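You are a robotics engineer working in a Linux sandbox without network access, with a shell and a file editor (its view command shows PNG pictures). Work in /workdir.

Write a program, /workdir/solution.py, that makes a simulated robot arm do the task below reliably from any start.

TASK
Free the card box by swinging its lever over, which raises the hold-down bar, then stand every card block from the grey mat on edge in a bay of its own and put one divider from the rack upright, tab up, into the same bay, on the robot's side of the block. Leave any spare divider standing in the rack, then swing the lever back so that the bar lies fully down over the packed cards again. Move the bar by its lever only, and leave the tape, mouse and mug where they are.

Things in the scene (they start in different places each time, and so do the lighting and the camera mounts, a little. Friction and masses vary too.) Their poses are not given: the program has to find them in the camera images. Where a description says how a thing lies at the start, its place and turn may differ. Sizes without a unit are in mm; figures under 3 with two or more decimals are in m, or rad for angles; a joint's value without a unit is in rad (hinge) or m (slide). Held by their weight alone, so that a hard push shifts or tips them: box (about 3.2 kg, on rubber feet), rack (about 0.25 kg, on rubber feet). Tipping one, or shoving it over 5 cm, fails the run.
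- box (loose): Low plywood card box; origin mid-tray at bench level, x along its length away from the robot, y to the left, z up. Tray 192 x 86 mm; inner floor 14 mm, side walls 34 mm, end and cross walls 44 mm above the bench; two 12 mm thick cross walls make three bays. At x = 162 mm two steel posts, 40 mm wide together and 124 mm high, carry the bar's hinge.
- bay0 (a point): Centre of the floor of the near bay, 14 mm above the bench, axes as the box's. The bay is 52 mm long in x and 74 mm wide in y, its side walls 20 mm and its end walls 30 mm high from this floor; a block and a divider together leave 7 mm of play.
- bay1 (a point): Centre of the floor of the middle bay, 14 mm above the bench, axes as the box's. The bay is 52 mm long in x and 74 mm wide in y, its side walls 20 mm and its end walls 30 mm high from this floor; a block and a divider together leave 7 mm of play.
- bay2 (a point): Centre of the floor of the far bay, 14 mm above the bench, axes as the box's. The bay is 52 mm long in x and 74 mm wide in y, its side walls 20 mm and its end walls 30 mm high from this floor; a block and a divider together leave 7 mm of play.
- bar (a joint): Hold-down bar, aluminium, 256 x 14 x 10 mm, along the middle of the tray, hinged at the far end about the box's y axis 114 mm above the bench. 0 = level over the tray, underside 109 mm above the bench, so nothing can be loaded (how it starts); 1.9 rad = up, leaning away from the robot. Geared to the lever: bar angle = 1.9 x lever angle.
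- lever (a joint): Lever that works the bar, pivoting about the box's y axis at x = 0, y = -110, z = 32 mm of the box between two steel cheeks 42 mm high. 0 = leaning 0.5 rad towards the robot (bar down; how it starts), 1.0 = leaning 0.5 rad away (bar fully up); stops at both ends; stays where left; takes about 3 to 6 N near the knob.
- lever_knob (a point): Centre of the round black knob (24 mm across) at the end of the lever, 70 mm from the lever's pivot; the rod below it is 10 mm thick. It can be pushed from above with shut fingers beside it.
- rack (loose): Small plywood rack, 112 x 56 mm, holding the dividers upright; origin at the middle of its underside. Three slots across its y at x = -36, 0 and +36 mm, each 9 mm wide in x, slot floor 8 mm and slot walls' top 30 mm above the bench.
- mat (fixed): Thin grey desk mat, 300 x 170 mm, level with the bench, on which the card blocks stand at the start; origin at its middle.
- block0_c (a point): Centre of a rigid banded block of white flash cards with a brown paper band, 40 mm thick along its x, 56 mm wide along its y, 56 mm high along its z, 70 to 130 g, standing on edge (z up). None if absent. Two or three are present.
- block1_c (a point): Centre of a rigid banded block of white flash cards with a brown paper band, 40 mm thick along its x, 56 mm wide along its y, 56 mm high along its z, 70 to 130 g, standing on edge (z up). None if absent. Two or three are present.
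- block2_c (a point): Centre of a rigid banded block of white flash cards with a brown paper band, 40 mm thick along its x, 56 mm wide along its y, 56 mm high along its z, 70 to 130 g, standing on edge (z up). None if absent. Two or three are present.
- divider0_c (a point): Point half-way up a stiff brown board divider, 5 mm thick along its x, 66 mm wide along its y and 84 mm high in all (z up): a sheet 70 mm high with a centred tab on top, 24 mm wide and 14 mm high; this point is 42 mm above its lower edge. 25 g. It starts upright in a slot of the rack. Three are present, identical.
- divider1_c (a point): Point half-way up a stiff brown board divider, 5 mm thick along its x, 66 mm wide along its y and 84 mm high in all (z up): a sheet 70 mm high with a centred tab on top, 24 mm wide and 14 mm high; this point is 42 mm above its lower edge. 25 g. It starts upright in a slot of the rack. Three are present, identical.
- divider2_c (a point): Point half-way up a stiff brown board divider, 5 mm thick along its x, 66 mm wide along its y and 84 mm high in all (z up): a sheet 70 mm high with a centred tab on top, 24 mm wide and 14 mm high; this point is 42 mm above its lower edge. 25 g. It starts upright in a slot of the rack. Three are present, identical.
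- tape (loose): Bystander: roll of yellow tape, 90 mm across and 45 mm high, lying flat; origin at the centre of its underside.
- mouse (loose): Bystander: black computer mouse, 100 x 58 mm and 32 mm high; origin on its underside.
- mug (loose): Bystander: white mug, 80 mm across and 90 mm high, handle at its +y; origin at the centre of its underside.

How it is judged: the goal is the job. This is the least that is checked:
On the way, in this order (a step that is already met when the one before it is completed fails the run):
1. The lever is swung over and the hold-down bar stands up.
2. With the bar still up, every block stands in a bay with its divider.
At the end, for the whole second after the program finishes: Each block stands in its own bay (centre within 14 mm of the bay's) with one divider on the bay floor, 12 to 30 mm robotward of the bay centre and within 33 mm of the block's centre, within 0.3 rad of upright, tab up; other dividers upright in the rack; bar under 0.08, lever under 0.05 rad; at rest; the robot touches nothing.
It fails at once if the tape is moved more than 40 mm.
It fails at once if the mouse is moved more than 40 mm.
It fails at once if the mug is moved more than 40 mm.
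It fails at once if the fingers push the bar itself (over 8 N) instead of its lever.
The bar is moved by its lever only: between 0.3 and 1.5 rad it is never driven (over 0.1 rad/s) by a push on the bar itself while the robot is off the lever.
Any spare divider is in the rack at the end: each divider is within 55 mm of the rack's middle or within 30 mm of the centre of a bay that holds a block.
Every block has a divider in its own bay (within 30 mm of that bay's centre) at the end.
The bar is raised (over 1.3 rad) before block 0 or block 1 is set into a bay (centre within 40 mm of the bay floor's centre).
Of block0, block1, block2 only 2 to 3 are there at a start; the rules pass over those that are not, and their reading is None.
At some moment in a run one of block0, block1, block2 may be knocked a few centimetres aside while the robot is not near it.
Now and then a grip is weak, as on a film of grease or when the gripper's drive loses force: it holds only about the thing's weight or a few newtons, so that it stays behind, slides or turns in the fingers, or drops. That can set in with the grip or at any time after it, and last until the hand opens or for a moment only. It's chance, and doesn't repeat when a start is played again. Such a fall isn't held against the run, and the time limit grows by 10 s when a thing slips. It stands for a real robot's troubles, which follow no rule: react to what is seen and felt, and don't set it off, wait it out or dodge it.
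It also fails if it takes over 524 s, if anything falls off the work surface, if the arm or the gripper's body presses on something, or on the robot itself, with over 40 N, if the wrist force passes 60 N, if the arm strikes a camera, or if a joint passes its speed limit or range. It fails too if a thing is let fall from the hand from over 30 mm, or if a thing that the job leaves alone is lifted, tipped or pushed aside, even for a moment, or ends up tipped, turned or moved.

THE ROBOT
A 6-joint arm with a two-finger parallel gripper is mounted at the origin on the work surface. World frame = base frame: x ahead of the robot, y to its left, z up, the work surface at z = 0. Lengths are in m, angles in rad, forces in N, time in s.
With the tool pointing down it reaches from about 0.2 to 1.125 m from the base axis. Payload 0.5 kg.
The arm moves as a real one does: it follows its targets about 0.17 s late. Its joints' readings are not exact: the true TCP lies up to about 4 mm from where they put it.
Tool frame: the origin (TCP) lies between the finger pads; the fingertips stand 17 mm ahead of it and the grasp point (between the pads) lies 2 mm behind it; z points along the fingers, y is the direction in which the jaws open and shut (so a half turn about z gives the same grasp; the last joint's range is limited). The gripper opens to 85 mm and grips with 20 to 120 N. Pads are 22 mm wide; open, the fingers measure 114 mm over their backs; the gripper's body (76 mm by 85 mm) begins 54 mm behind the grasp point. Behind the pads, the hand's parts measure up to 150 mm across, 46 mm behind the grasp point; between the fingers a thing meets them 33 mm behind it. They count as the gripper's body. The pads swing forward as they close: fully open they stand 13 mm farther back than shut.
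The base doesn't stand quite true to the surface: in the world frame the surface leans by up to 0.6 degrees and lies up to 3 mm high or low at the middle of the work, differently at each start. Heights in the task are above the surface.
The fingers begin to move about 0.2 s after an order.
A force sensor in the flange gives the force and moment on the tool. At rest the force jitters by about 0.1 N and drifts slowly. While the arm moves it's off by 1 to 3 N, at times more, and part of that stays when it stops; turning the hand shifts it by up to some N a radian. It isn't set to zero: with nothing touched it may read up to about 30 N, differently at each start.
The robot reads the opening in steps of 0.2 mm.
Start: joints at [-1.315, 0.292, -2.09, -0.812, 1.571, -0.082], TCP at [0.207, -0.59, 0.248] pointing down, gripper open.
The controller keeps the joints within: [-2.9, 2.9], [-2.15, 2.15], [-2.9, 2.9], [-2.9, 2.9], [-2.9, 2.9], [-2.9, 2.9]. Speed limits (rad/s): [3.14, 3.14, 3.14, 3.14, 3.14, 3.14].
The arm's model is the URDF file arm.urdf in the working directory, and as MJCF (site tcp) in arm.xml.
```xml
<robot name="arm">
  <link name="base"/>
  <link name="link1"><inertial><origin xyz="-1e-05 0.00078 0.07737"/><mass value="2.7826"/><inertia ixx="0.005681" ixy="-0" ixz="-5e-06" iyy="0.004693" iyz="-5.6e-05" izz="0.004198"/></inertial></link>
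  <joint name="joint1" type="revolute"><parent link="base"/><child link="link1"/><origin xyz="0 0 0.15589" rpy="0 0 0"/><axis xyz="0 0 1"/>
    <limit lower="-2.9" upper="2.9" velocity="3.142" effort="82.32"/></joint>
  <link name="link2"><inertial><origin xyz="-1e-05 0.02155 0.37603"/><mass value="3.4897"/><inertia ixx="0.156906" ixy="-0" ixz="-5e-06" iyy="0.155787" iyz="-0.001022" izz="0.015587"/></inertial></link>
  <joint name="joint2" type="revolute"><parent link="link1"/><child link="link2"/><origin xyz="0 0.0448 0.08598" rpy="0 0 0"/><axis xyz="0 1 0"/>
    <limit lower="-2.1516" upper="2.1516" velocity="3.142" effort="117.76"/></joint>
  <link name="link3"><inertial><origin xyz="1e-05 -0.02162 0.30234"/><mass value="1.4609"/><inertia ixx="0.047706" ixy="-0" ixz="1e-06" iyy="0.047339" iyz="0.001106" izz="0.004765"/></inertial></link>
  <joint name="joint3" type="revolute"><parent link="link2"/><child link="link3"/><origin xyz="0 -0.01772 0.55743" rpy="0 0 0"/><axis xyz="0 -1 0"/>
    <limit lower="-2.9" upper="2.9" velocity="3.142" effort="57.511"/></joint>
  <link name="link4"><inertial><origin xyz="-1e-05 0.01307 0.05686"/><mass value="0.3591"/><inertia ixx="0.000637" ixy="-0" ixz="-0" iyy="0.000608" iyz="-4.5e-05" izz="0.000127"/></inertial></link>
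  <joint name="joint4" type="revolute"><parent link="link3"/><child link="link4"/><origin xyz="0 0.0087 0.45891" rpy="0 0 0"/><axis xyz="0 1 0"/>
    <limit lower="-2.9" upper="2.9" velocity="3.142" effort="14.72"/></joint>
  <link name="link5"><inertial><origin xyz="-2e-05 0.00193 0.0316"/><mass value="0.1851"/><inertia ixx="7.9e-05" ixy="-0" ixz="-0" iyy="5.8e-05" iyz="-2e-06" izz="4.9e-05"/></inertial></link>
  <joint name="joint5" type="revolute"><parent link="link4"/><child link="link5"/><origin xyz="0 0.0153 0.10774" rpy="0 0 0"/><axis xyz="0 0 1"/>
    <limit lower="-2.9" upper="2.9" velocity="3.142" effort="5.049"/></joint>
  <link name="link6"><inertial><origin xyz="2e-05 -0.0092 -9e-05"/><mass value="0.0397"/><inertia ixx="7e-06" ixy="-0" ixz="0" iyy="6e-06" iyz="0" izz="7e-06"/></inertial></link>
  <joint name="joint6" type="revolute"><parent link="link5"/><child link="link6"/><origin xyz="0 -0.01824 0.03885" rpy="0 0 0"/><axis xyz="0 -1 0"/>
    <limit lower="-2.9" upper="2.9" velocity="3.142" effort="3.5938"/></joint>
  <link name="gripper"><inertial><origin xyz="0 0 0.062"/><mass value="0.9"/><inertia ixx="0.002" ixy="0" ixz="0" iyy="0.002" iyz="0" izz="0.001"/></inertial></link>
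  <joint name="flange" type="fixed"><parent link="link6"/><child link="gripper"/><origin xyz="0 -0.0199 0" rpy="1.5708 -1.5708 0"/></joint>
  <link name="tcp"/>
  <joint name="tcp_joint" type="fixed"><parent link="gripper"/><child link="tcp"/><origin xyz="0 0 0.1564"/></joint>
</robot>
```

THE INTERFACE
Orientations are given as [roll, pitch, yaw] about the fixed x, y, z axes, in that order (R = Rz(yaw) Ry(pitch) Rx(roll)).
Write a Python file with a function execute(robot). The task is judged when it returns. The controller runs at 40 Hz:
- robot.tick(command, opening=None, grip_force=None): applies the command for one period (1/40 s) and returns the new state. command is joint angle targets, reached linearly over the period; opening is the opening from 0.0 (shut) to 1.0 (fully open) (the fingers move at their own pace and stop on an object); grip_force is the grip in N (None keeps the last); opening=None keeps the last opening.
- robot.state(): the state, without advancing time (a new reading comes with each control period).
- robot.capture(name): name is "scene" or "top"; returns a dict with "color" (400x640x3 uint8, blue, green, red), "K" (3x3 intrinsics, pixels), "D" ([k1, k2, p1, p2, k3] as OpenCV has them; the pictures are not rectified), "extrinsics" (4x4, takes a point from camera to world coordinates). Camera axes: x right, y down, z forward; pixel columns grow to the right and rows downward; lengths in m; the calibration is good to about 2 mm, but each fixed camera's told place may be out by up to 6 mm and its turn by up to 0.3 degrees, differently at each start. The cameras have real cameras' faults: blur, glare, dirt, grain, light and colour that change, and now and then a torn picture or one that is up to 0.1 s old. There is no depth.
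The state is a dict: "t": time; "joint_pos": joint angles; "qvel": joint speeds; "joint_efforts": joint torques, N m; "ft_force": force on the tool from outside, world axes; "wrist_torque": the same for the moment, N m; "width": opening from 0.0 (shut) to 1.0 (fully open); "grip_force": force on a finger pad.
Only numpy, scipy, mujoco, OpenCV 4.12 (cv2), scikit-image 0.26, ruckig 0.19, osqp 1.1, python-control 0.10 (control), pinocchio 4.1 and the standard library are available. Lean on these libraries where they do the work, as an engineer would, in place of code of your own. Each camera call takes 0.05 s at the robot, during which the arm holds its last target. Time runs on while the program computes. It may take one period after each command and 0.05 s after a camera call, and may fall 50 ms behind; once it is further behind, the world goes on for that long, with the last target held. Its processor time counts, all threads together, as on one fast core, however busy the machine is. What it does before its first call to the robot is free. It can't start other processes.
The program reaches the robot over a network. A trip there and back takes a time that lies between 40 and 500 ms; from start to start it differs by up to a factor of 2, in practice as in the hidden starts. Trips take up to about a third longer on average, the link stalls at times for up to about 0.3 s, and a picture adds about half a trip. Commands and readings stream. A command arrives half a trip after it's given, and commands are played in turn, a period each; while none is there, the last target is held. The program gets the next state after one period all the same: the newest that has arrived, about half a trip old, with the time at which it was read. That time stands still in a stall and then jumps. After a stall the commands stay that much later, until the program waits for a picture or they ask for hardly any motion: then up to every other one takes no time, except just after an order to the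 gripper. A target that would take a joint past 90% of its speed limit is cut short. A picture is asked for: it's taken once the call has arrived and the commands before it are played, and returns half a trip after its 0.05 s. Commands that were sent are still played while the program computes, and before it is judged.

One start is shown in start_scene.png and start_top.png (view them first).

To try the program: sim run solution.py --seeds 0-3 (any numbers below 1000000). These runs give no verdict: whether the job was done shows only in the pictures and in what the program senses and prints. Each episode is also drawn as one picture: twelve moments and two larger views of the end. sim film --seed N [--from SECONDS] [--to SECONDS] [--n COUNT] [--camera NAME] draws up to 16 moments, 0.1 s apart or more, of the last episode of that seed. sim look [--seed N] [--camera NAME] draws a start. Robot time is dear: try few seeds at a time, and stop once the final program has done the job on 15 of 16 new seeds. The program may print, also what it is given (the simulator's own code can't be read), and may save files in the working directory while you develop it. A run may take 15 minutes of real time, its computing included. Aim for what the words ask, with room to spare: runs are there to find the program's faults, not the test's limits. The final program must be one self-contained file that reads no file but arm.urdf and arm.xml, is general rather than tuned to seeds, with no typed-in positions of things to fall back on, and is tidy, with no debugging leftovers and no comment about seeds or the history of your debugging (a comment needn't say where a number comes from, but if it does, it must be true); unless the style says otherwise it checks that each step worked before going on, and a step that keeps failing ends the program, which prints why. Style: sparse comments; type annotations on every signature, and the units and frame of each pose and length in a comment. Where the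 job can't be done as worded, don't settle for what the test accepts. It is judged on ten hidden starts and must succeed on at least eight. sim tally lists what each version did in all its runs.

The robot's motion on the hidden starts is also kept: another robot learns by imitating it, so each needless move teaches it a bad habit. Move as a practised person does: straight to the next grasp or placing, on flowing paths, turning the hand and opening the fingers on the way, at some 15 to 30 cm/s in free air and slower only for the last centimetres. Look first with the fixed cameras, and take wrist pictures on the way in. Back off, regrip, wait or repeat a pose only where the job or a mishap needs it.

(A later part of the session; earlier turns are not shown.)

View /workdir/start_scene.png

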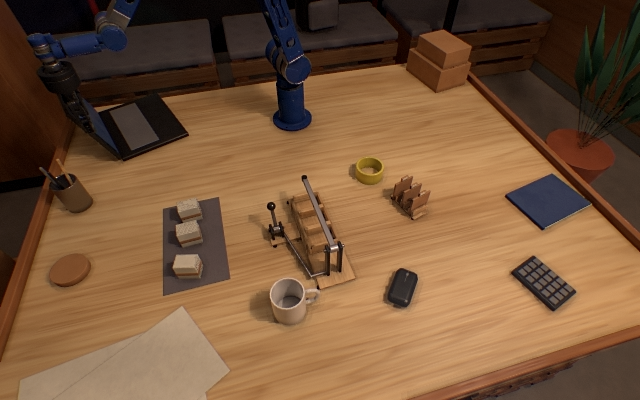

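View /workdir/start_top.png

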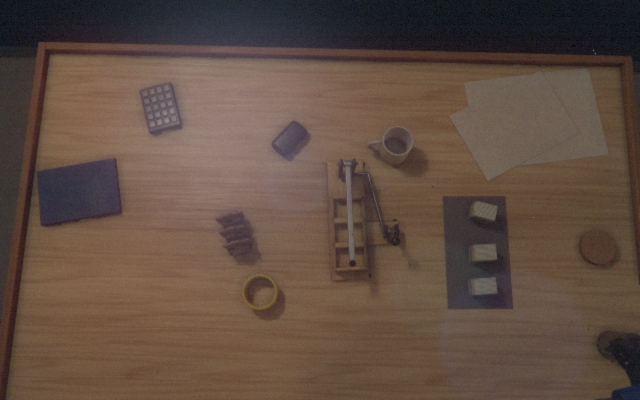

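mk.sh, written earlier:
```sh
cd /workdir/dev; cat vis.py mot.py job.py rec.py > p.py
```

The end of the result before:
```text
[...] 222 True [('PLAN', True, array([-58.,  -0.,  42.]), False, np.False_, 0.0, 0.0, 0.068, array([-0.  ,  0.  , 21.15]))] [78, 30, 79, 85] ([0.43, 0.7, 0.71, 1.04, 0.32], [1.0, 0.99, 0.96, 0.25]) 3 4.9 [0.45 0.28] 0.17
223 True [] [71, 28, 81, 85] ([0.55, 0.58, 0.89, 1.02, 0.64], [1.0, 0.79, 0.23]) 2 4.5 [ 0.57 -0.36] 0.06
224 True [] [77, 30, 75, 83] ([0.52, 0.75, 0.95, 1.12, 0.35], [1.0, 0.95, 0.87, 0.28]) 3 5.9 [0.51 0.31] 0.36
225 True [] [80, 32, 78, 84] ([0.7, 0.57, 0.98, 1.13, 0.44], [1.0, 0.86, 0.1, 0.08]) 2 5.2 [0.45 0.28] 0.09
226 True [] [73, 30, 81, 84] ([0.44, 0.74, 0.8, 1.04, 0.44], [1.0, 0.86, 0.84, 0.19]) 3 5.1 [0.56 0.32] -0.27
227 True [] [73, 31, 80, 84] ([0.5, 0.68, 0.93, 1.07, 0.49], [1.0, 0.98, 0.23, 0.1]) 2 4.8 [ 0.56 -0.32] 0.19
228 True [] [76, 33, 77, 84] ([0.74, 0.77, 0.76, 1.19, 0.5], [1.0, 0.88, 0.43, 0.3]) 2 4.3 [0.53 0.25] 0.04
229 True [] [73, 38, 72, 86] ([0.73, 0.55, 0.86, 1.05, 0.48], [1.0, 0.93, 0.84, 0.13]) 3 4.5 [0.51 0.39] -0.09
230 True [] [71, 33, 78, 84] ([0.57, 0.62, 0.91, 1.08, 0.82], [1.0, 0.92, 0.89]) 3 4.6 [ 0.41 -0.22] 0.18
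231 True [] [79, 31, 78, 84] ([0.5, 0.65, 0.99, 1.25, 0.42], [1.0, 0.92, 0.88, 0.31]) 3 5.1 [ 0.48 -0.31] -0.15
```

```bash
cd /workdir/dev; cat > e.py <<'E'
from ed import F
F('job.py').sub("if early > 6 * MM or not plan.across:","if early > 6 * MM or not (plan.across or thing.is_block):").save()
E
python e.py; sh mk.sh; python build.py; cd ..; for s in 213 215; do sim run dev/p.py --seeds $s | grep -v "inspect"; done
```

```text
unused execute
unused annotations
unused __call__
unused __post_init__
1583
seed 213: ran (101.6 s, 2.87 s of it while the program computed)
  peaks (forces smoothed over 0.04 s; joint_speed as a share of its limit): {'wrist_N': 14.2, 'joint_speed': 0.52}
  printed:
    4.0 survey [0.62, 0.74, 0.61, 0.84, 0.44] [1.0, 0.97, 0.93, 0.22]
    8.8 hand 0.76 [ 0.1  1.7 -1.1]
    14.6 lever 0.994 18.1 0.6
    14.6 track 0.89 26 0.3
    14.6 track 0.77 22 0.9
    14.6 track 0.86 22 0.2
    16.7 grip block 39.6 20
    20.5   held block 27.8 23 [0.  2.  1.1] 0.007
    20.5   held block 30.3 24 [0.  2.  1.8] 0.009
    24.5   lower [-6.  -0.9  2.2] [-0.8 -0.8  2.5]
    27.7 track 0.87 23 0.5
    27.7 track 0.86 23 0.2
    29.9 grip block 39.4 20
    33.5   held block 29.0 26 [0.  0.9 0.9] 0.007
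    33.5   held block 30.0 26 [-0.   0.8  0.8] 0.02
    35.8   lower [-5.6  0.5  1.9] [-0.4 -0.4  2.5]
    39.3 track 0.8 19 0.4
    39.4 PLAN True [-58.  -0.  42.] True False 0.39 0.39 0.058 [ 0.  -2.3 23.5]
    42.0 grip block 39.4 20
    45.9   held block 15.4 18 [-0.  -1.2 -0.7] 0.007
    45.9   held block 17.7 18 [ 0.  -2.  -0.7] 0.038
    49.6   lower [-5.2 -0.8  2.7] [-0.5  0.5  2.4]
    55.6 grip divider 5.0 20
    The grip on a divider is weak; gripping again.
    55.9 WEAK 0.003975091140397603
    57.9 grip divider 4.2 25
    61.9   held divider 14.5 18 [-0.  -1.5  0.5] -0.003
    61.9   held divider 15.9 18 [-0.  -1.7  0.4] -0.002
    62.0   rack 0.38 [ 1.1 -2.4  0. ]
    62.0   block 0.96 14 -15.4 [69.3  0.1 42. ]
    66.2   lower [ 0.8  0.6 -0.4] [-0.   0.2  0.4]
    70.6 grip divider 4.2 26
    74.6   held divider 14.2 19 [ 0.  -1.6  0.3] -0.002
    74.6   held divider 15.8 19 [ 0.  -2.   0.5] 0.004
    74.7   rack 0.34 [-0.5 -0.4  0. ]
    74.7   block 1.27 13 -14.1 [ 6.7 -0.4 42. ]
    78.9   lower [ 1.2 -0.1 -0.9] [-0.   0.1  0.5]
    83.3 grip divider 4.4 25
    87.3   held divider 14.1 19 [-0.   1.3  0.5] 0.001
    87.3   held divider 14.7 19 [0.  1.3 0.6] 0.001
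    87.3   rack 0.4 [-2.8 -0.7  0. ]
    87.3   block 1.1 13 -13.9 [-57.3  -0.   42. ]
    91.5   lower [ 0.5 -0.1  1.1] [-0.   0.1  0.5]
    99.6 lever 0.0 30.5 0.61
    The box is packed and closed.
    id 58a2a8
    forces 11s:9 18s:9 25s:14 36s:12 50s:9 98s:9
    WEAKLOG at 55.8 after order 1.16 grip [2.9 1.  0.8 0.8] for 0.4 gap 5.0
seed 213 drawn, picture: /workdir/pics/film_89_213.png
1 run
seed 215: stopped at 65.05 s: the force at the wrist passed 60 N (65.05 s, 4.0 s of it while the program computed)
  peaks (forces smoothed over 0.04 s; joint_speed as a share of its limit): {'wrist_N': 60.1, 'joint_speed': 0.52}
  printed:
    4.8 survey [0.45, 0.58, 1.13, 1.07, 0.49] [1.0, 0.93, 0.92, 0.28]
    9.3 hand 0.77 [3.9 5.6 0.3]
    15.1 lever 0.999 20.1 0.48
    15.1 track 0.84 26 0.1
    15.1 track 0.72 17 1.4
    15.1 track 1.39 13 0.4
    17.1 grip block 39.2 23
    20.8   held block 11.7 23 [-0.   0.2  2.7] 0.003
    20.8   held block 13.0 22 [ 0.  -0.1  3.2] 0.009
    24.4   lower [-3.4 -0.9  0.5] [ 0.2 -1.   2.6]
    27.5 track 0.81 23 1.2
    27.5 track 1.37 13 0.5
    29.5 grip block 39.4 20
    32.9   held block 15.7 23 [ 0.  -0.7  2. ] -0.001
    32.9   held block 18.3 24 [-0.  -0.4  2.2] -0.015
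    35.0   lower [-3.6 -1.2  0.7] [ 0.1 -0.3  2.4]
    38.2 track 1.26 10 0.7
    38.3 PLAN True [-58.  -0.  42.] False False 0.0 0.0 0.068 [-0.   0.  21.2]
    41.5 grip block 55.3 20
    45.1   held block 17.5 22 [ 0.  -0.6  2.2] -0.006
    45.1   held block 20.2 23 [-0.  -0.9  2.5] -0.05
    48.8   lower [-3.7 -0.7  0.6] [ 0.1 -0.6  2.3]
    54.1 grip divider 5.0 20
    57.3   held divider 14.6 20 [0.  3.6 1.1] 0.012
    57.3   held divider 18.0 21 [-0.   5.8  1.9] -0.025
    57.3   rack 0.36 [-1.  -0.2  0. ]
    57.3   block 0.72 18 -15.2 [69.4 -0.6 42. ]
    61.4   lower [-0.2 -1.  -0. ] [-0.   0.1  0.5]
    id d7e4a0
    forces 11s:9 13s:10 42s:16 49s:11 55s:10 65s:48
seed 215 drawn, picture: /workdir/pics/film_90_215.png
1 run
```

```bash
cd /workdir/dev; export OMP_NUM_THREADS=1; python pl.py d7e4a0 52 66; cat > t27.py <<'E'
from pl import *
from p import *
T,C,D=pickle.load(open(f'dev/data/r_{sys.argv[1]}.pkl','rb')); ims=[]
for L in [dict(D['looks'][0],i=0),dict(D['looks'][0],i=1)]+D['looks'][-2:]:
    c=C[L['i']][2]; v=View(c,D['cams'][C[L['i']][1]=='top'])
    for dr in (0,1): ims.append(crop(c,v,[(RACK,L['rack'])]+[(DIVIDER,f) for n,f,b in L['things'] if n=='divider'],L['rack'][:3,3]+[0,0,.04],33,7,dr))
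    print([local(D['B'],f[:3,3])*1e3 for n,f,b in L['things'] if n=='divider'])
sheet(ims,4)
E
python t27.py d7e4a0; cd ..; sim film --seed 215 --from 63.5 --to 65.1 --n 8
```

View /tmp/pl.png

View /tmp/m.png

```text
[array([-146.888419  ,  211.18458159,   50.        ]), array([-111.57542394,  204.1851259 ,   50.        ]), array([-76.26242888, 197.18567022,  50.        ])]
[array([-146.888419  ,  211.18458159,   50.        ]), array([-111.57542394,  204.1851259 ,   50.        ]), array([-76.26242888, 197.18567022,  50.        ])]
[array([-146.888419  ,  211.18458159,   50.        ]), array([-111.57542394,  204.1851259 ,   50.        ]), array([-76.26242888, 197.18567022,  50.        ])]
[array([-146.888419  ,  211.18458159,   50.        ]), array([-111.57542394,  204.1851259 ,   50.        ]), array([-76.26242888, 197.18567022,  50.        ])]
picture: /workdir/pics/part_1_215.png
```

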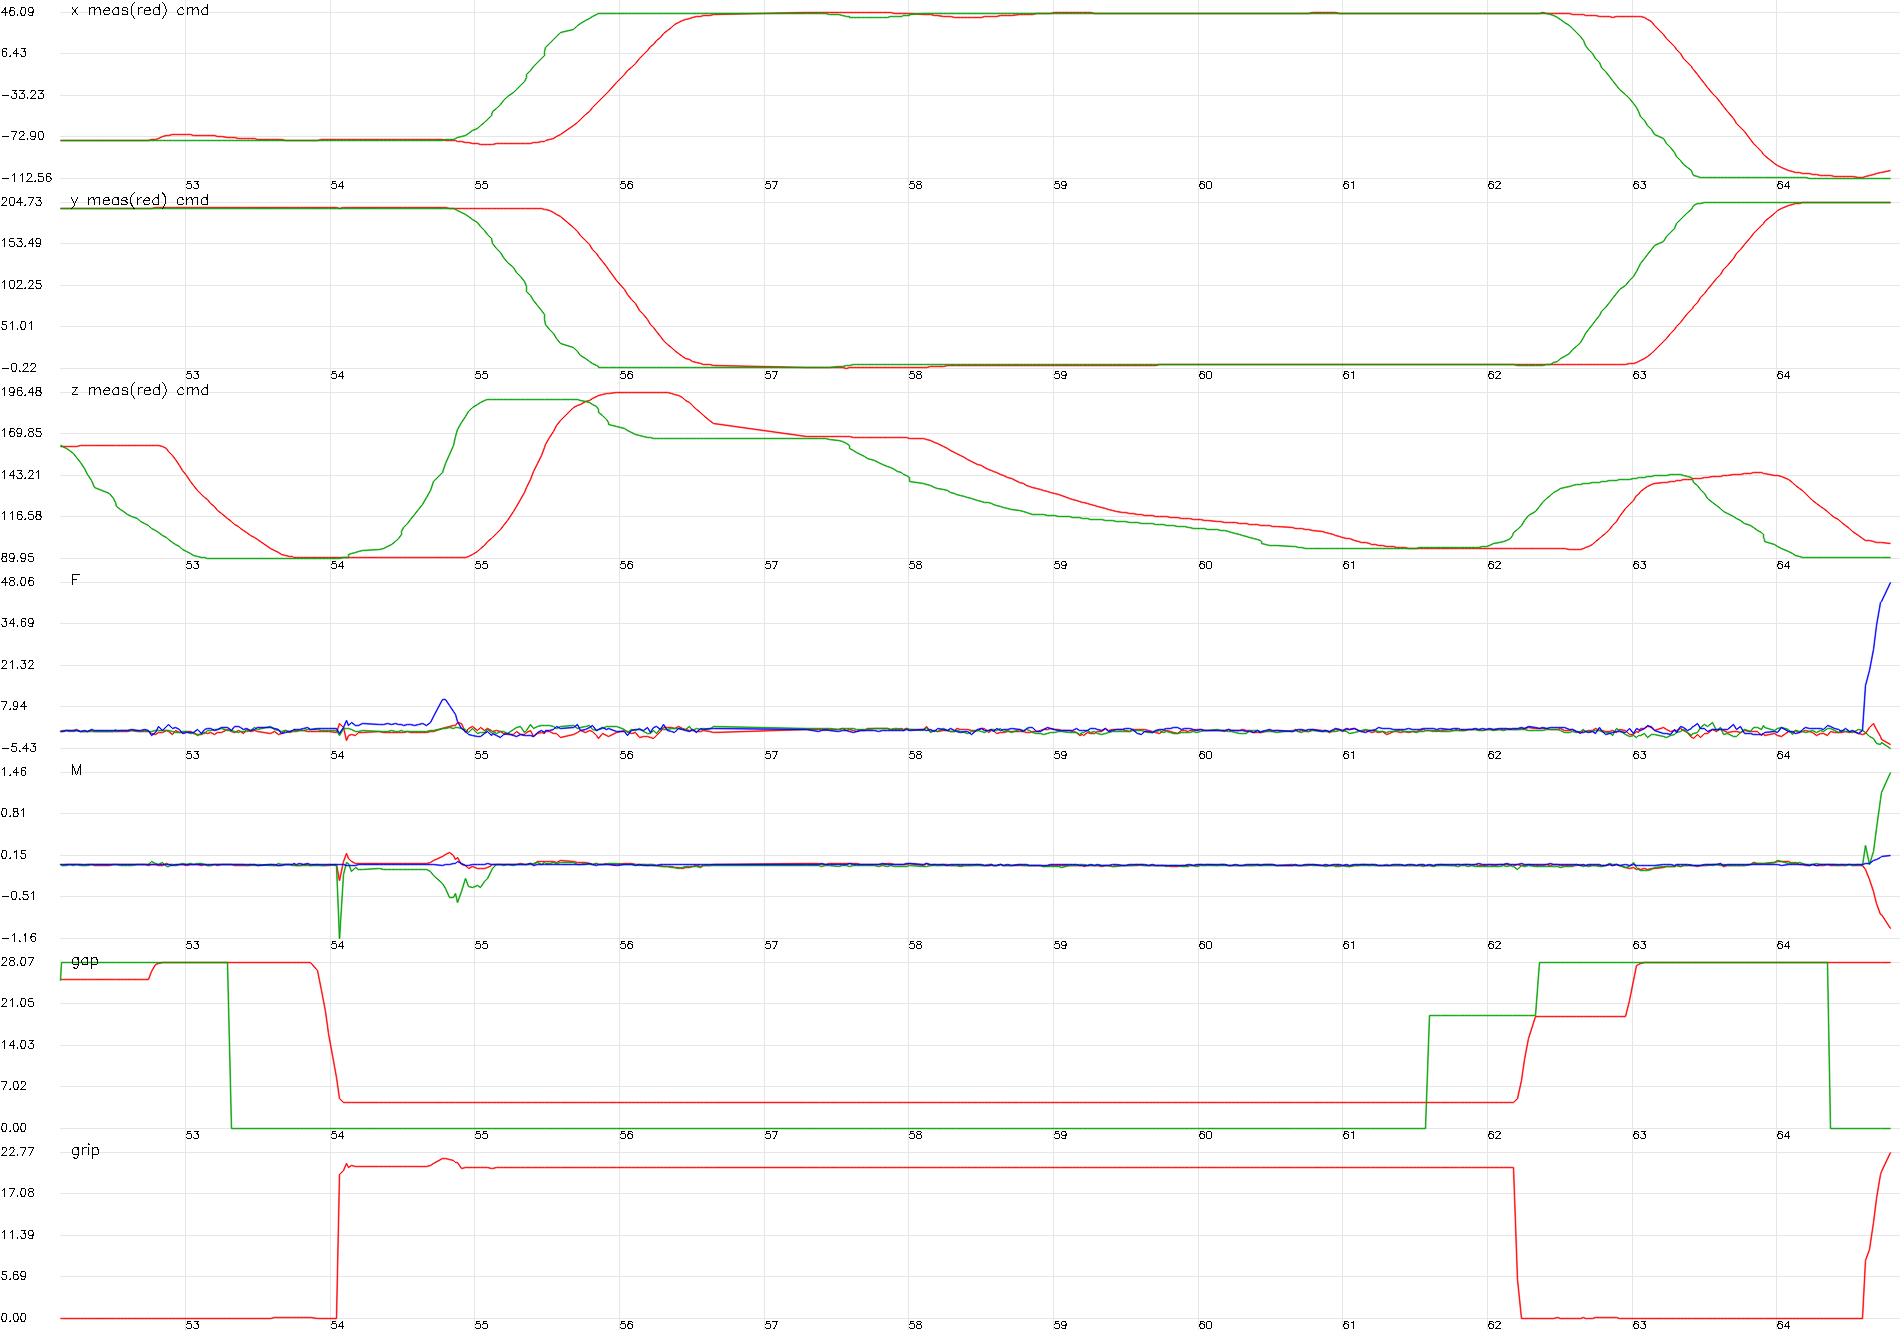

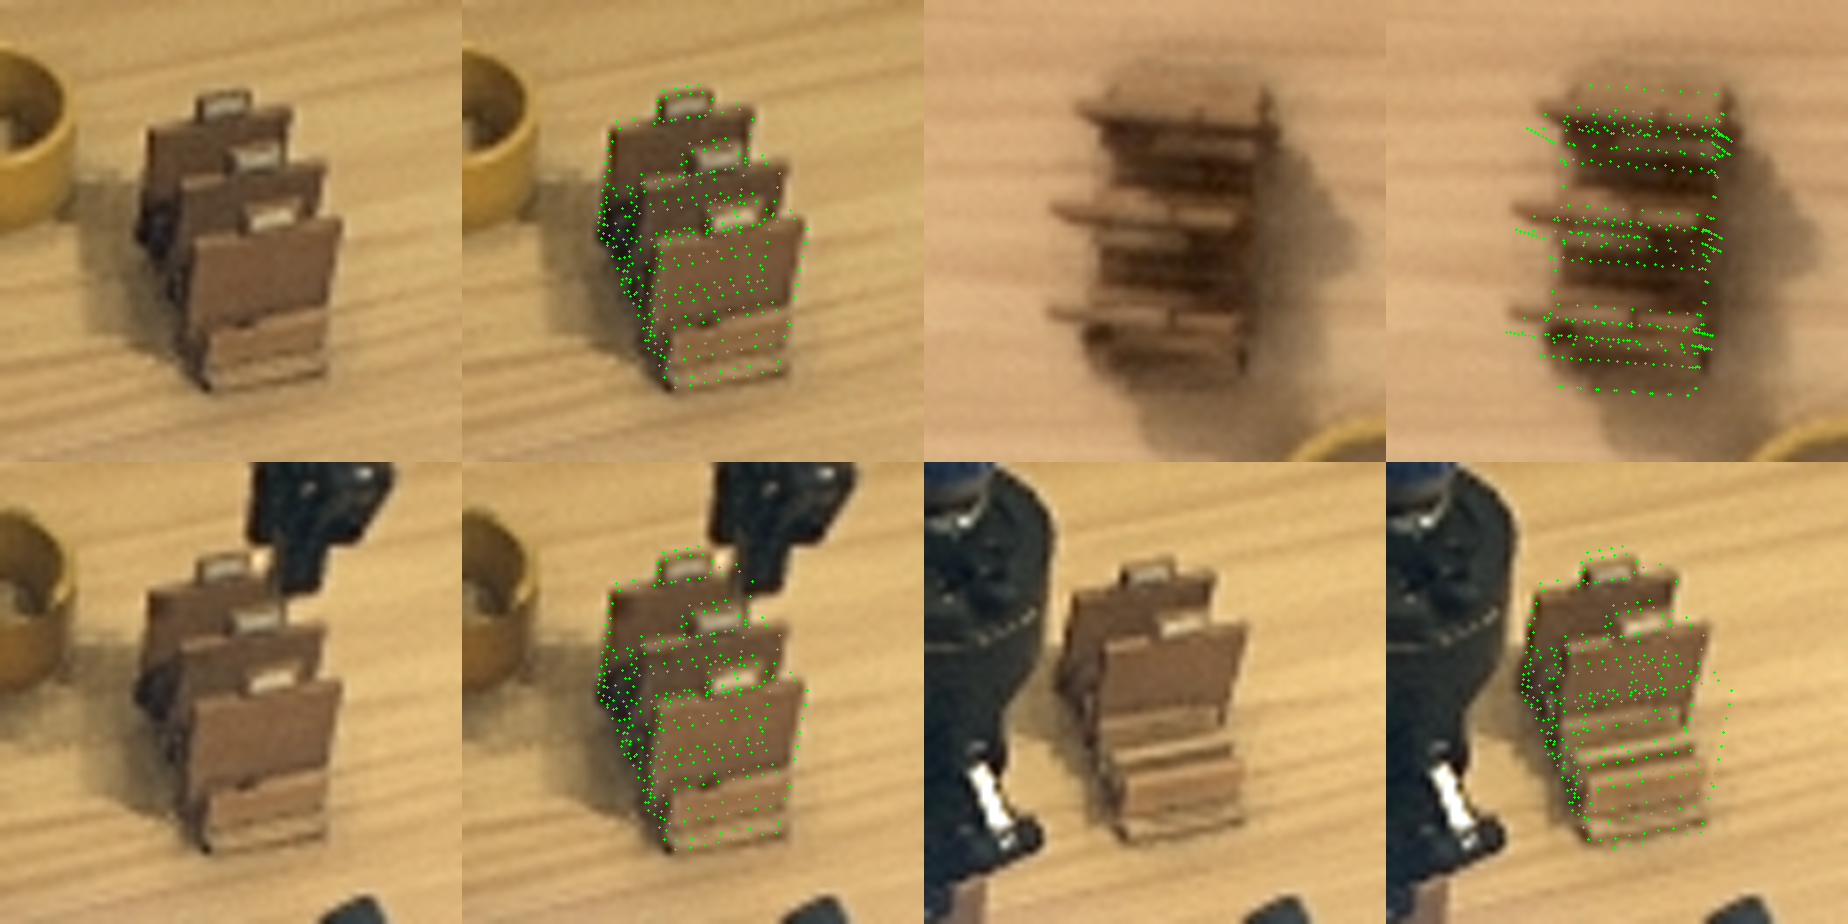

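```bash
cd /workdir/dev; cat > t28.py <<'E'
from pl import *
from p import *
import glob
np.set_printoptions(precision=1,suppress=True,linewidth=200)
ims=[]
for h in 'd7e4a0 58a2a8 828440 77c869 b70998 b8677d 12835f e1a287 4ee445 74ce38'.split():
  T,C,D=pickle.load(open(f'dev/data/r_{h}.pkl','rb'))
  Ls=[L for L in D['looks'] if L.get('thing')=='divider' and 'held' in L and 'things' in L]
  for L in [dict(D['looks'][0],i=0)]+Ls[:2]:
    c=C[L['i']][2]; v=View(c,D['cams'][0]); ins=[f for n,f,b in L['things'] if n=='divider' and b is None and distance(f,L['rack'])<.07]
    ins.sort(key=lambda f:-f[0,3]); ins=ins[1:] if L['i'] else ins
    if not ins: continue
    rel=[np.linalg.solve(L['rack'],f) for f in ins]; hand=placed(hand_parts(.005),L['hand']) if L['i'] else []
    rk=fit([v],RACK,L['rack'],flat(.0025,.02),hand+[q for f in ins for q in placed(DIVIDER,f)])
    out=[];items=[(RACK,rk.frame)]; front=[]
    for r in rel:
        piv=shifted(rk.frame@r,z=-31); parts=placed(DIVIDER,pose((0,0,.031)))
        fs=[fit([v],parts,piv@pose(pitch=a),(0,.0015,0,0,.05,0),hand+placed(RACK,rk.frame)+front,axes=piv[:3,:3]) for a in (-.14,0,.14)]
        f=max(fs,key=lambda f:f.score); front+=placed(parts,f.frame); items.append((parts,f.frame))
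        out.append((round(float(local(L['rack']@r,apply(f.frame,[0,0,.068]))[0]*1e3),1),[round(x.quality,2) for x in fs]))
    print(h,L['i'],round(rk.quality,2),local(L['rack'],rk.frame[:3,3])[:2]*1e3,*out)
    ims.append(crop(c,v,[([q for pp,ff in items for q in placed(pp,ff)],np.eye(4))],L['rack'][:3,3]+[0,0,.04],33,5))
sheet(ims[:30],6)
E
export OMP_NUM_THREADS=1; python t28.py; cat > t29.py <<'E'
from t25 import *
from p import *
import multiprocessing as mp
def two(a):
    n,d=a; p.log=lambda *a:0
    j=p.Job.__new__(p.Job); j.robot=R(d); j.arm=p.Arm(j.robot); j.lever=0; j.survey()
    fs=[fit([j.first['top']],filled_rack(range(3)),shifted(j.rack,x),flat(.003,.02),draws=1500) for x in (-5,0,5)]
    f=max(fs,key=lambda f:f.score)
    return n,round(f.quality,2),(local(j.rack,f.frame[:3,3])[:2]*1e3).round(1),[round(local(j.rack,g.frame[:3,3])[0]*1e3) for g in fs]
for r in mp.Pool(4).map(two,starts()): print(*r)
E
python t29.py
```

View /tmp/m.png

```text
d7e4a0 0 0.45 [ 5.4 -0.4] (-0.8, [0.7, 0.7, 0.62]) (2.1, [0.48, 0.39, 0.37]) (-1.6, [0.95, 0.95, 0.87])
d7e4a0 11 0.34 [-2.5  0.4] (1.5, [0.35, 0.67, 0.62]) (2.6, [0.85, 0.86, 0.85])
58a2a8 0 0.3 [0.4 3.3] (0.3, [0.69, 0.69, 0.69]) (-0.8, [0.47, 0.48, 0.47]) (-0.9, [0.58, 0.61, 0.59])
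58a2a8 11 0.35 [-1.  -3.4] (3.3, [0.29, 0.68, 0.68]) (5.8, [0.22, 0.67, 0.68])
58a2a8 12 0.31 [-0.6 -0.6] (4.7, [0.53, 0.62, 0.61])
828440 0 0.6 [ 0.3 -0.1] (-1.7, [0.52, 0.57, 0.58]) (0.3, [0.4, 0.48, 0.48]) (-2.0, [0.75, 0.75, 0.73])
828440 9 0.49 [-3.2 -0.7] (-4.5, [0.58, 0.58, 0.59]) (-5.0, [0.72, 0.71, 0.7])
828440 10 0.47 [-3.3 -0.3] (-5.0, [0.84, 0.84, 0.81])
77c869 0 0.34 [0.2 0. ] (-1.7, [0.71, 0.72, 0.71]) (-0.4, [0.39, 0.66, 0.58]) (-1.9, [0.68, 0.64, 0.63])
77c869 11 0.45 [-2.9  0.7] (-2.9, [0.51, 0.62, 0.61]) (-2.9, [0.58, 0.59, 0.58])
77c869 12 0.46 [-0.3 -0. ] (-2.1, [0.65, 0.67, 0.66])
b70998 0 0.33 [ 1.6 -0.7] (-1.1, [0.58, 0.59, 0.62]) (-1.0, [0.39, 0.46, 0.47]) (0.4, [0.77, 0.78, 0.77])
b70998 11 0.33 [-2.5  1.7] (-4.1, [0.63, 0.64, 0.64]) (-2.7, [0.74, 0.76, 0.76])
b70998 12 0.41 [-2.3  1. ] (-3.9, [0.85, 0.86, 0.87])
b8677d 0 0.38 [ 0.9 -0.2] (-5.2, [0.93, 0.94, 0.93]) (-0.1, [0.79, 0.83, 0.83]) (1.4, [1.03, 1.02, 1.01])
b8677d 11 0.44 [-0.5  1.5] (-1.5, [0.94, 0.97, 0.95]) (-0.0, [1.07, 1.08, 1.07])
b8677d 12 0.49 [ 0.1 -0.9] (-0.3, [1.05, 1.06, 1.06])
12835f 0 0.26 [ 1.7 -4.8] (4.6, [0.08, 0.11, 0.11]) (-1.4, [0.32, 0.32, 0.16]) (-1.9, [0.29, 0.3, 0.3])
12835f 17 0.19 [-2.9 -3.2] (-17.7, [0.21, 0.12, -0.04])
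12835f 18 0.24 [-3.4 -4.5] (-17.7, [0.22, 0.14, -0.07])
e1a287 0 0.36 [0.3 3.5] (-0.5, [1.01, 1.01, 1.01]) (0.2, [0.9, 0.91, 0.92]) (0.3, [0.79, 0.8, 0.79])
e1a287 9 0.47 [0.2 1.8] (0.5, [0.92, 0.92, 0.92]) (-5.8, [0.84, 0.81, 0.77])
e1a287 10 0.33 [0.1 4.2] (-1.2, [0.83, 0.84, 0.85])
4ee445 0 0.45 [-0.4 -0.6] (0.8, [0.65, 0.65, 0.64]) (1.5, [0.72, 0.71, 0.71]) (2.3, [0.55, 0.59, 0.6])
4ee445 11 0.28 [1.2 0.1] (-10.5, [0.66, 0.65, 0.54]) (-14.4, [0.57, 0.56, -0.01])
4ee445 12 0.35 [1.1 0.5] (-14.0, [0.56, 0.55, 0.31])
74ce38 0 0.37 [ 0.9 -1.3] (-5.8, [0.69, 0.71, 0.64]) (-0.1, [0.6, 0.59, 0.58]) (0.4, [0.79, 0.79, 0.79])
74ce38 11 0.29 [-2.1  2.8] (0.1, [0.45, 0.54, 0.54]) (-4.4, [0.86, 0.88, 0.87])
74ce38 12 0.21 [-1.7  0. ] (-5.9, [0.97, 0.97, 0.97])
0 0.33 [-1.7  2.7] [-2, -2, -1]
1 0.15 [-1.  -1.5] [-1, -2, -2]
2 0.26 [-1.9  2.7] [-2, -2, -2]
3 0.41 [ 0.7 -1.5] [0, 1, 1]
4 0.26 [-0.2  3.2] [0, 0, 0]
5 0.25 [-0.5  1.2] [-1, -1, -1]
6 0.22 [-0.4 -4.6] [0, 0, 0]
7 0.43 [4.4 1.9] [4, 5, 5]
8 0.34 [-1.  -3.9] [-1, -1, -1]
9 0.25 [-0.4 -2. ] [0, 0, 0]
10 0.35 [-1.7  3.9] [-2, -2, -2]
11 0.31 [-1.7 -4.4] [-2, -2, -2]
12 0.28 [1.4 4.4] [1, 1, 1]
13 0.19 [-0.4 -0.8] [0, 0, 0]
14 0.31 [0.3 0.2] [0, 0, 0]
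15 0.36 [0.4 0.9] [1, 0, 1]
101 0.41 [-1.3 -1.6] [-1, -1, -1]
103 0.2 [4.6 0.3] [0, 1, 5]
104 0.2 [-2.1 -1.9] [-2, -2, -2]
105 0.38 [5.  0.5] [5, 5, 5]
106 0.31 [-1.1  4.9] [-1, -1, -1]
200 0.21 [-0.7 -4.1] [-1, -1, -1]
201 0.34 [-1.2 -4.6] [-1, -1, -1]
202 0.35 [-0.7 -2.8] [-1, -1, -1]
203 0.2 [-1.2 -0.6] [-2, -1, -2]
204 0.25 [3.4 0.3] [3, 3, 3]
205 0.35 [ 3.4 -2.9] [3, 3, 3]
206 0.35 [-0.2 -0.3] [0, 0, 0]
207 0.28 [5.8 1.4] [6, 6, 6]
208 0.31 [-0.7  3.5] [-1, -1, -1]
209 0.39 [1.  0.4] [1, 1, 1]
210 0.34 [1.7 0.6] [2, 2, 2]
211 0.2 [ 6.  -1.5] [0, 6, 6]
212 0.34 [-0.1  1.9] [0, 0, 0]
213 0.34 [ 3.4 -3.1] [3, 3, 3]
214 0.33 [2.3 6.6] [2, 2, 2]
215 0.31 [ 5.2 -0.1] [5, 5, 5]
216 0.34 [-1.4  4.7] [-1, -2, -1]
217 0.27 [-0.3  4.1] [0, 0, 0]
218 0.44 [-0.6 -1.4] [-1, -1, -1]
219 0.35 [-1.8 -4.7] [-1, -1, -2]
220 0.34 [-0.3  0.1] [0, 0, 0]
221 0.37 [0.3 3.3] [0, 0, 0]
222 0.4 [-0.3 -1.6] [0, 0, 0]
223 0.32 [1.  0.1] [1, 1, 1]
224 0.29 [-0.1 -1.7] [0, 0, 0]
225 0.41 [-0.2  0.1] [0, -1, 0]
226 0.25 [4.4 1.9] [4, 5, 5]
227 0.32 [ 2.5 -1.1] [2, 2, 2]
228 0.31 [-0.1 -1.4] [0, 0, 0]
229 0.18 [ 0.2 -0.6] [0, 0, 3]
230 0.37 [-1.8  0. ] [-2, -2, -2]
231 0.43 [3.5 1.3] [3, 3, 3]
```

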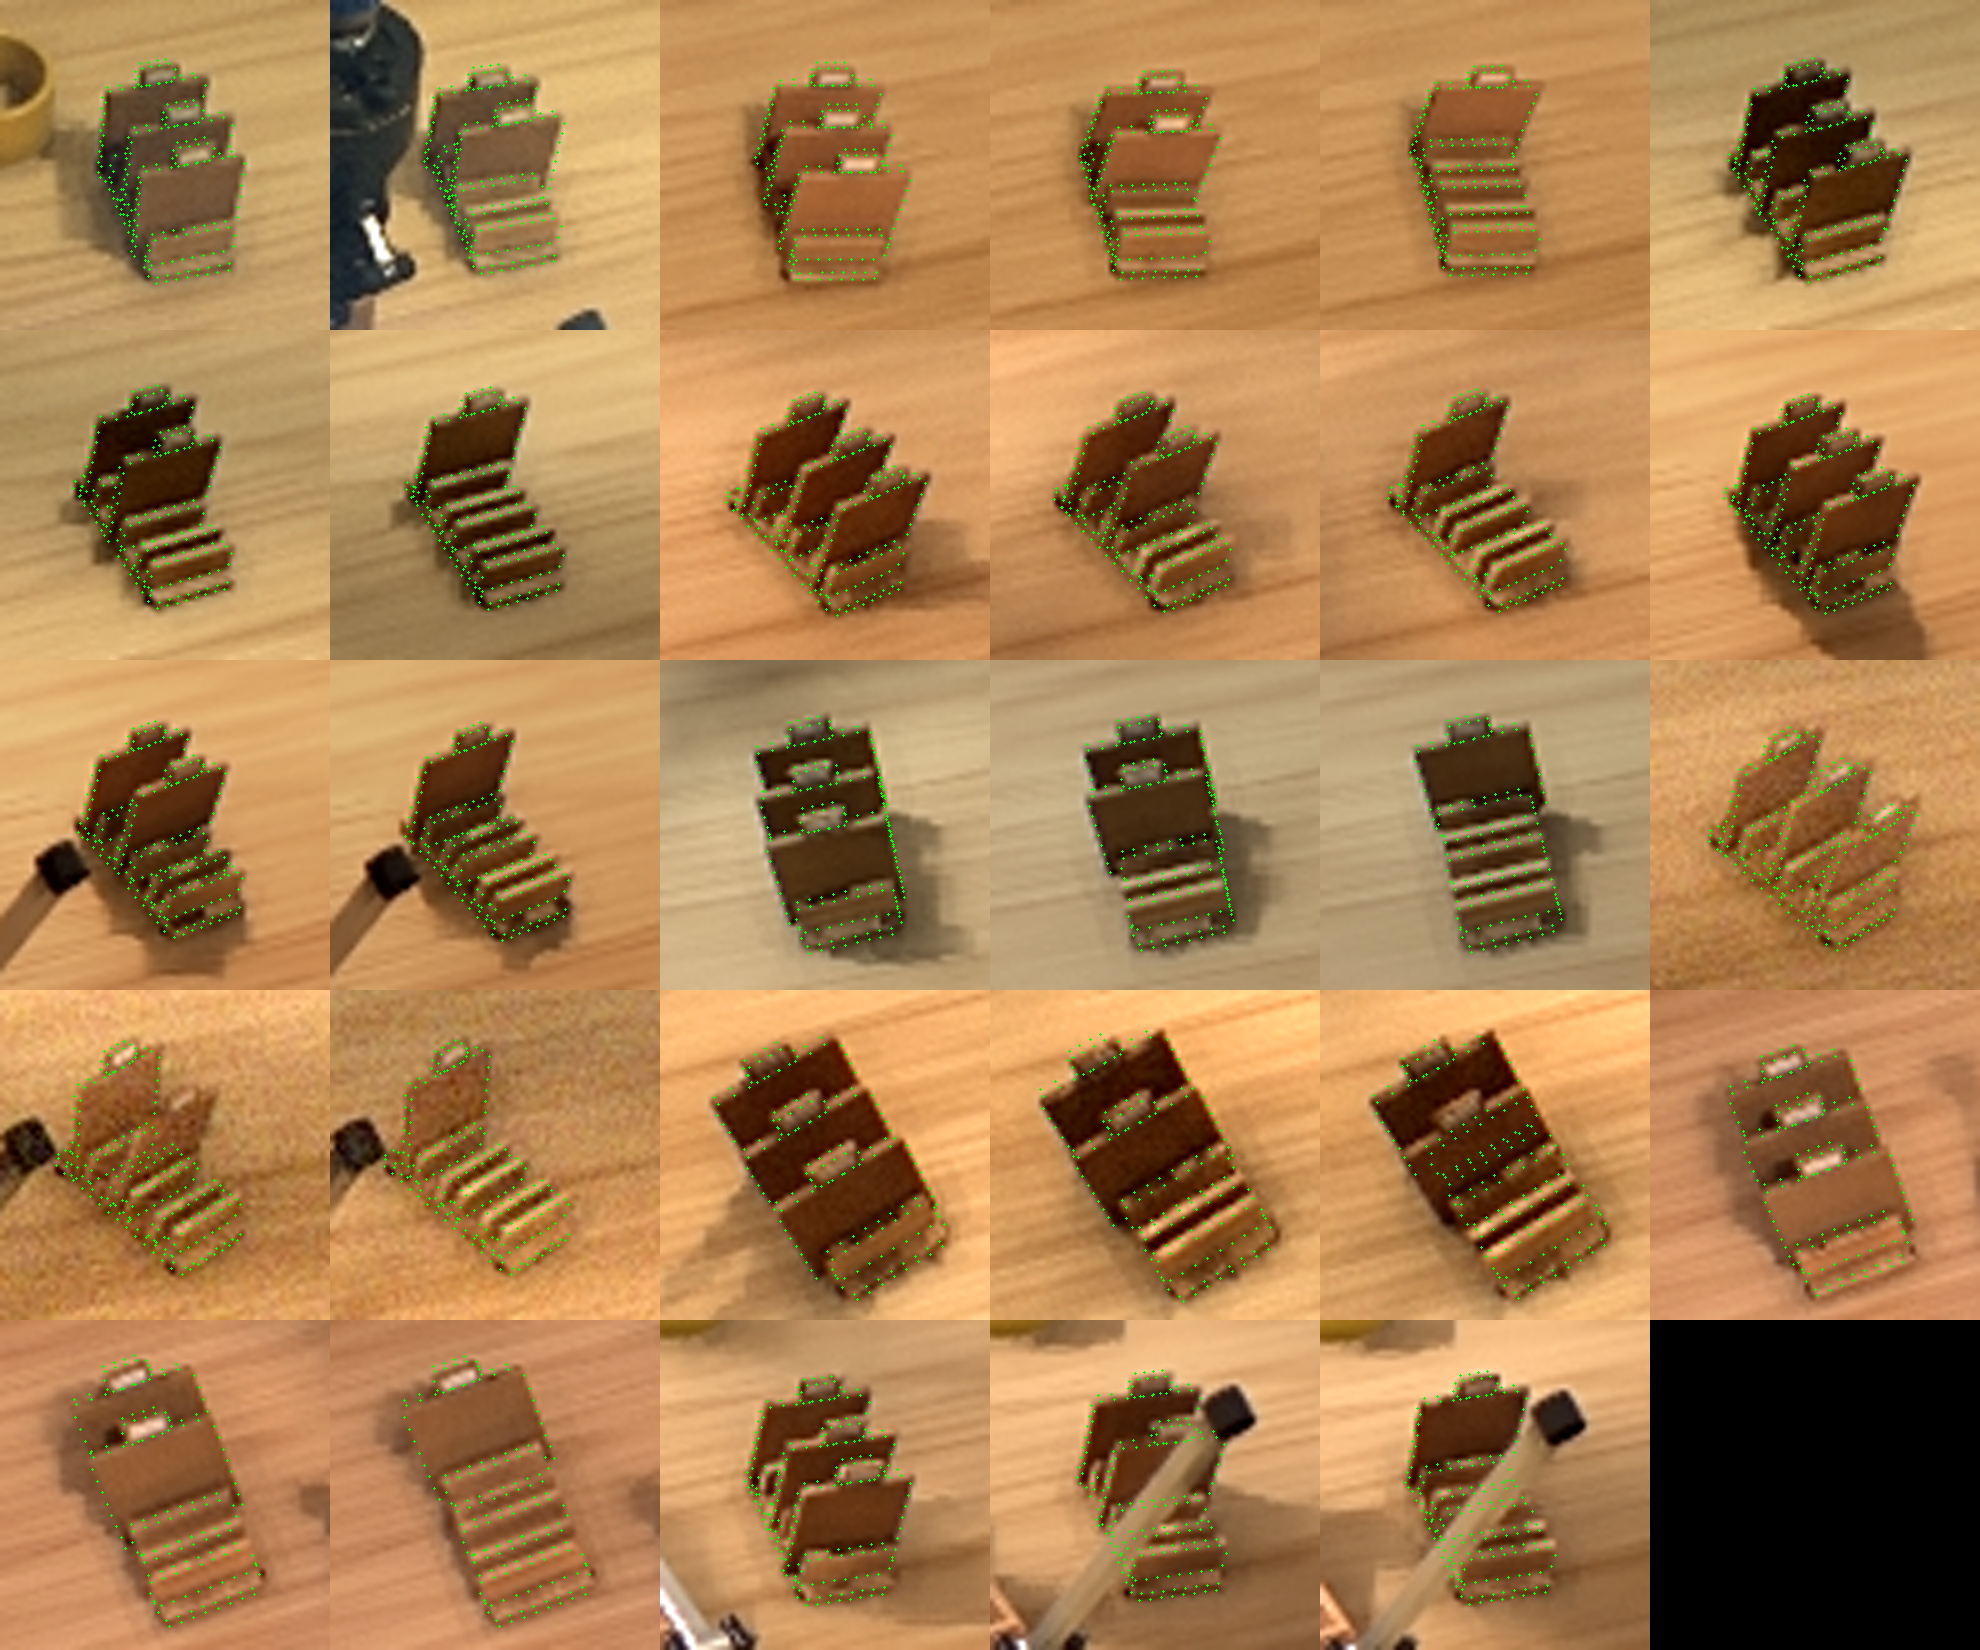

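```bash
cd /workdir/dev; cat > e.py <<'E'
from ed import F
v=F('vis.py')
v.sub('''    return frontal if frontal.quality > 0.35 else best
''','''    return frontal if frontal.quality > 0.35 else best


def rack_bias(top: View, rack: Array) -> float:
    """The mm along the rack by which a slanting view misplaces it: the light decides which edge of a sheet shows."""
    fits = [fit([top], filled_rack(range(3)), shifted(rack, x), flat(3 * MM, 0.02), draws=1500) for x in (0, 5)]
    seen = max(fits, key=lambda f: f.score)
    return -float(local(rack, seen.frame[:3, 3])[0]) / MM * min(1.0, seen.quality / 0.27) ** 2
''').save()
j=F('job.py')
j.sub("        self.rack = rack.frame\n","        self.rack_bias = rack_bias(views[1], rack.frame)  # mm\n        self.rack = shifted(rack.frame, -self.rack_bias)\n")
j.sub("    tries: int = 0\n","    tries: int = 0\n    lean: float = 0.0  # mm along its x by which a divider's tab leans out of its slot\n")
j.sub("(23, 12)","(20, 12)")
j.between("    def track_rack(","    def block_setback",'''    def in_rack(self) -> list[Thing]:
        """The dividers that stand in their slots, the farthest from the robot first."""
        inside = [d for d in self.dividers if distance(d.frame, raised(self.rack, 50 * MM)) < 42 * MM and tilt(d.frame) < 0.3]
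        return sorted(inside, key=lambda d: -d.frame[0, 3])

    def track_rack(self, view: View) -> None:
        """Drawing out a divider can shift the rack a little and make the others lean."""
        inside, blockers = self.in_rack(), self.hand_in_view() + placed(gantry_parts(self.lever), self.box)
        parts = RACK + [part for d in inside for part in placed(DIVIDER, np.linalg.solve(self.rack, d.frame))]
        seen = fit([view], parts, shifted(self.rack, self.rack_bias), flat(2 * MM, 0.02), blockers)
        if seen.quality > 0.3:
            rack = shifted(seen.frame, -self.rack_bias)
            log('  rack',round(seen.quality,2),local(self.rack,rack[:3,3])*1e3,round(self.rack_bias,1))  # DEV
            for divider in inside:
                divider.frame = rack @ np.linalg.solve(self.rack, divider.frame)
            self.rack = rack
        blockers += placed(RACK, shifted(self.rack, self.rack_bias))
        sheet = placed(DIVIDER, pose((0, 0, 31 * MM)))
        for divider in inside:
            foot = shifted(divider.frame, self.rack_bias, 0, -31)
            seen = max((fit([view], sheet, foot @ pose(pitch=pitch), (0, 1.5 * MM, 0, 0, 0.05, 0), blockers, 300, foot[:3, :3])
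                        for pitch in (-0.14, 0, 0.14)), key=lambda f: f.score)
            if seen.quality > 0.18:
                divider.lean = float(np.clip(68 * seen.frame[:3, 2] @ foot[:3, 0], -13, 13))
            log('  lean',round(seen.quality,2),round(divider.lean,1))  # DEV
            blockers += placed(sheet, seen.frame)

''')
j.sub("self.track_rack(view, thing)","self.track_rack(view)")
j.sub("        before = shifted(plan.pick, z=32)\n",'''        inside = self.in_rack()
        lean = np.mean([d.lean for d in inside if distance(d.frame, thing.frame) < 45 * MM]) if thing in inside else 0.0
        entry = pose(lean * MM * thing.frame[:3, 0]) @ plan.pick  # between its tab and the next
        before = shifted(entry, z=32)
''')
j.sub("self.entrance(plan.pick)\n","self.entrance(entry)\n")
j.sub("            arm.move([*ways, Way(plan.pick, 0.06)])","            descent = [Way(shifted(entry, z=5), 0.06, 4 * MM)] if ways else []\n            arm.move([*ways, *descent, Way(plan.pick, 0.06)])")
j.sub("        thing.bay = self.stowed_in(thing)\n","        thing.bay, thing.lean = self.stowed_in(thing), 0.0\n")
j.sub('''        spares = [d.frame for d in self.dividers if d.bay is None]
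        if any(distance(frame, self.rack) > 70 * MM or tilt(frame) > 0.3 for frame in spares):''','''        if any(d.bay is None and d not in self.in_rack() for d in self.dividers):''')
j.sub("        inside = [d for d in self.dividers if distance(d.frame, raised(self.rack, 50 * MM)) < 42 * MM and tilt(d.frame) < 0.3]","        middle = raised(self.rack, 50 * MM)\n        inside = [d for d in self.dividers if distance(d.frame, middle) < 48 * MM and tilt(d.frame) < 0.3]")
j.sub('''            seen = max((fit([view], sheet, foot @ pose(pitch=pitch), (0, 1.5 * MM, 0, 0, 0.05, 0), blockers, 300, foot[:3, :3])
                        for pitch in (-0.14, 0, 0.14)), key=lambda f: f.score)''','''            seen = max((fit([view], sheet, foot @ pose(pitch=pitch), (0, 1.5 * MM, 0, 0, 0.05, 0), blockers, 300,
                            foot[:3, :3]) for pitch in (-0.14, 0, 0.14)), key=lambda f: f.score)''')
j.save()
E
python e.py; sh mk.sh; python build.py; cd ..; for s in 215 7; do sim run dev/p.py --seeds $s | grep -v "held block\|track"; done
```

```text
unused execute
unused annotations
unused __call__
unused __post_init__
1611
seed 215: ran (95.41 s, 3.02 s of it while the program computed)
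  peaks (forces smoothed over 0.04 s; joint_speed as a share of its limit): {'wrist_N': 11.78, 'joint_speed': 0.52}
  printed:
    3.5 survey [0.45, 0.58, 1.13, 1.07, 0.49] [1.0, 0.93, 0.92, 0.28]
    8.0 hand 0.76 [3.8 5.5 0.7]
    13.5 lever 0.999 19.7 0.47
    15.8 grip block 39.2 22
    The grip on a block is weak; gripping again.
    16.0 WEAK 0.004600060607309755
    17.9 grip block 39.2 23
    25.1   lower [-3.2 -0.7  1. ] [ 0.2 -1.1  2.5]
    30.1 grip block 39.4 23
    35.8   lower [-2.5 -0.5  1.5] [ 0.  -0.3  2.5]
    39.0 PLAN True [-58.  -0.  42.] False False 0.0 0.0 0.068 [-0.   0.  21.2]
    42.2 grip block 55.3 22
    49.6   lower [-2.9 -0.6  1.4] [ 0.1 -0.9  2.5]
    54.9 grip divider 4.4 15
    58.2   held divider 13.9 20 [0.  3.6 1.8] 0.013
    58.2   held divider 17.6 21 [-0.   5.9  2.3] -0.037
    58.2   rack 0.38 [ 1.9 -0.7  0. ] -5.2
    58.3   lean 0.71 -5.3
    58.3   lean 0.84 -6.2
    58.3   block 0.72 18 -15.5 [69.4 -1.1 42. ]
    62.3   lower [-0.   0.4  0.5] [-0.   0.1  0.4]
    66.0 grip divider 4.4 23
    69.2   held divider 14.9 20 [0.  0.  1.2] -0.008
    69.2   held divider 17.7 20 [0.  0.6 1.7] -0.045
    69.3   rack 0.43 [ 1.5 -1.   0. ] -5.2
    69.3   lean 0.9 -5.3
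    69.3   block 0.77 16 -15.3 [ 5.6  1.  42. ]
    73.5   lower [ 0.2 -0.6 -0.1] [-0.   0.1  0.5]
    77.1 grip divider 4.4 16
    80.2   held divider 28.4 21 [0.  1.3 1.8] 0.004
    80.2   held divider 30.9 21 [0.  1.1 2. ] 0.012
    80.2   rack 0.35 [ 1.8 -0.2  0. ] -5.2
    80.3   block 0.56 16 -16.8 [-60.5   1.2  42. ]
    85.9   lower [0.2 0.6 0.9] [0.  0.2 0.5]
    88.5 inspect block 1 0.9 15 [ 5.8  0.5 42. ]
    88.5 inspect block 2 1.09 17 [69.3 -8.  41.8]
    88.5 inspect block 0 1.1 10 [-58.2   0.3  42. ]
    88.5 inspect divider 0 0.81 13 [-86.7   2.6  56.5]
    88.5 inspect divider 1 0.35 20 [-21.9  -5.2  56.3]
    88.5 inspect divider 2 0.47 23 [43.7  1.8 55.7]
    93.7 lever 0.0 32.8 0.66
    The box is packed and closed.
    id d7e4a0
    forces 10s:9 50s:11 92s:11
    WEAKLOG at 16.0 after order 0.99 grip [7.  2.6 2.3 2.3] for 0.34 gap 39.8
seed 215 drawn, picture: /workdir/pics/film_91_215.png
1 run
seed 7: ran (92.2 s, 2.24 s of it while the program computed)
  peaks (forces smoothed over 0.04 s; joint_speed as a share of its limit): {'wrist_N': 19.54, 'joint_speed': 0.53}
  printed:
    3.2 survey [0.58, 0.69, 0.87, 1.07, 0.56] [1.0, 0.96, 0.94, 0.33]
    7.5 hand 0.73 [-3.   1.3 -3.1]
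    14.3 lever 0.993 15.4 0.49
    16.3 grip block 39.2 22
    23.8   lower [-7.   0.5  2.9] [-3.2  0.2  2. ]
    29.1 grip block 39.2 23
    34.8   lower [-7.5  0.5  3.4] [-3.3  0.3  2.6]
    40.1 grip block 39.2 23
    45.8   lower [-5.9  1.1  6.5] [-3.3  0.3  5.5]
    50.9 grip divider 4.4 22
    54.4   held divider 9.7 18 [-0.   1.7 -2. ] 0.002
    54.4   held divider 14.1 20 [-0.  -4.9 -3.3] -0.007
    54.4   rack 0.41 [ 2.4 -0.4  0. ] -4.6
    54.4   lean 0.71 -0.0
    54.4   lean 0.58 -2.6
    54.4   block 0.88 14 -14.4 [70.4  0.  42. ]
    58.5   lower [-0.5 -0.  -0.5] [-0.  -0.4  0.5]
    62.2 grip divider 4.6 20
    65.7   held divider 19.0 19 [-0.   1.5 -2.7] 0.002
    65.7   held divider 20.6 19 [-0.   1.6 -3. ] -0.0
    65.7   rack 0.38 [3.2 0.7 0. ] -4.6
    65.7   lean 0.52 -5.2
    65.7   block 1.15 19 -24.2 [-3.6 -8.1 42. ]
    71.7   lower [-0.2 -0.7  0.6] [-0.  -0.1  0.4]
    75.3 grip divider 4.4 19
    78.6   held divider 16.6 19 [-0.  0. -1.] -0.002
    78.6   held divider 18.5 20 [-0.   0.2 -1.8] 0.018
    78.6   rack 0.41 [5.7 1.  0. ] -4.6
    78.6   block 1.05 11 -13.1 [-56.1  -1.1  42. ]
    82.6   lower [-0.4  0.1 -0.6] [-0.   0.   0.6]
    85.3 inspect block 0 1.31 13 [-58.   -1.   41.9]
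    85.3 inspect block 1 1.37 14 [ 6.3 -8.3 41.9]
    85.3 inspect block 2 1.09 12 [70.  -0.3 42. ]
    85.3 inspect divider 0 0.73 25 [-85.7   3.5  55.7]
    85.3 inspect divider 1 0.72 23 [-21.9  -0.7  56.1]
    85.3 inspect divider 2 0.55 17 [42.   5.4 55.9]
    90.4 lever 0.0 39.9 0.8
    The box is packed and closed.
    id 4ee445
    forces 9s:10 11s:15 24s:12 29s:9 35s:9 40s:9 46s:14
seed 7 drawn, picture: /workdir/pics/film_92_7.png
1 run
```

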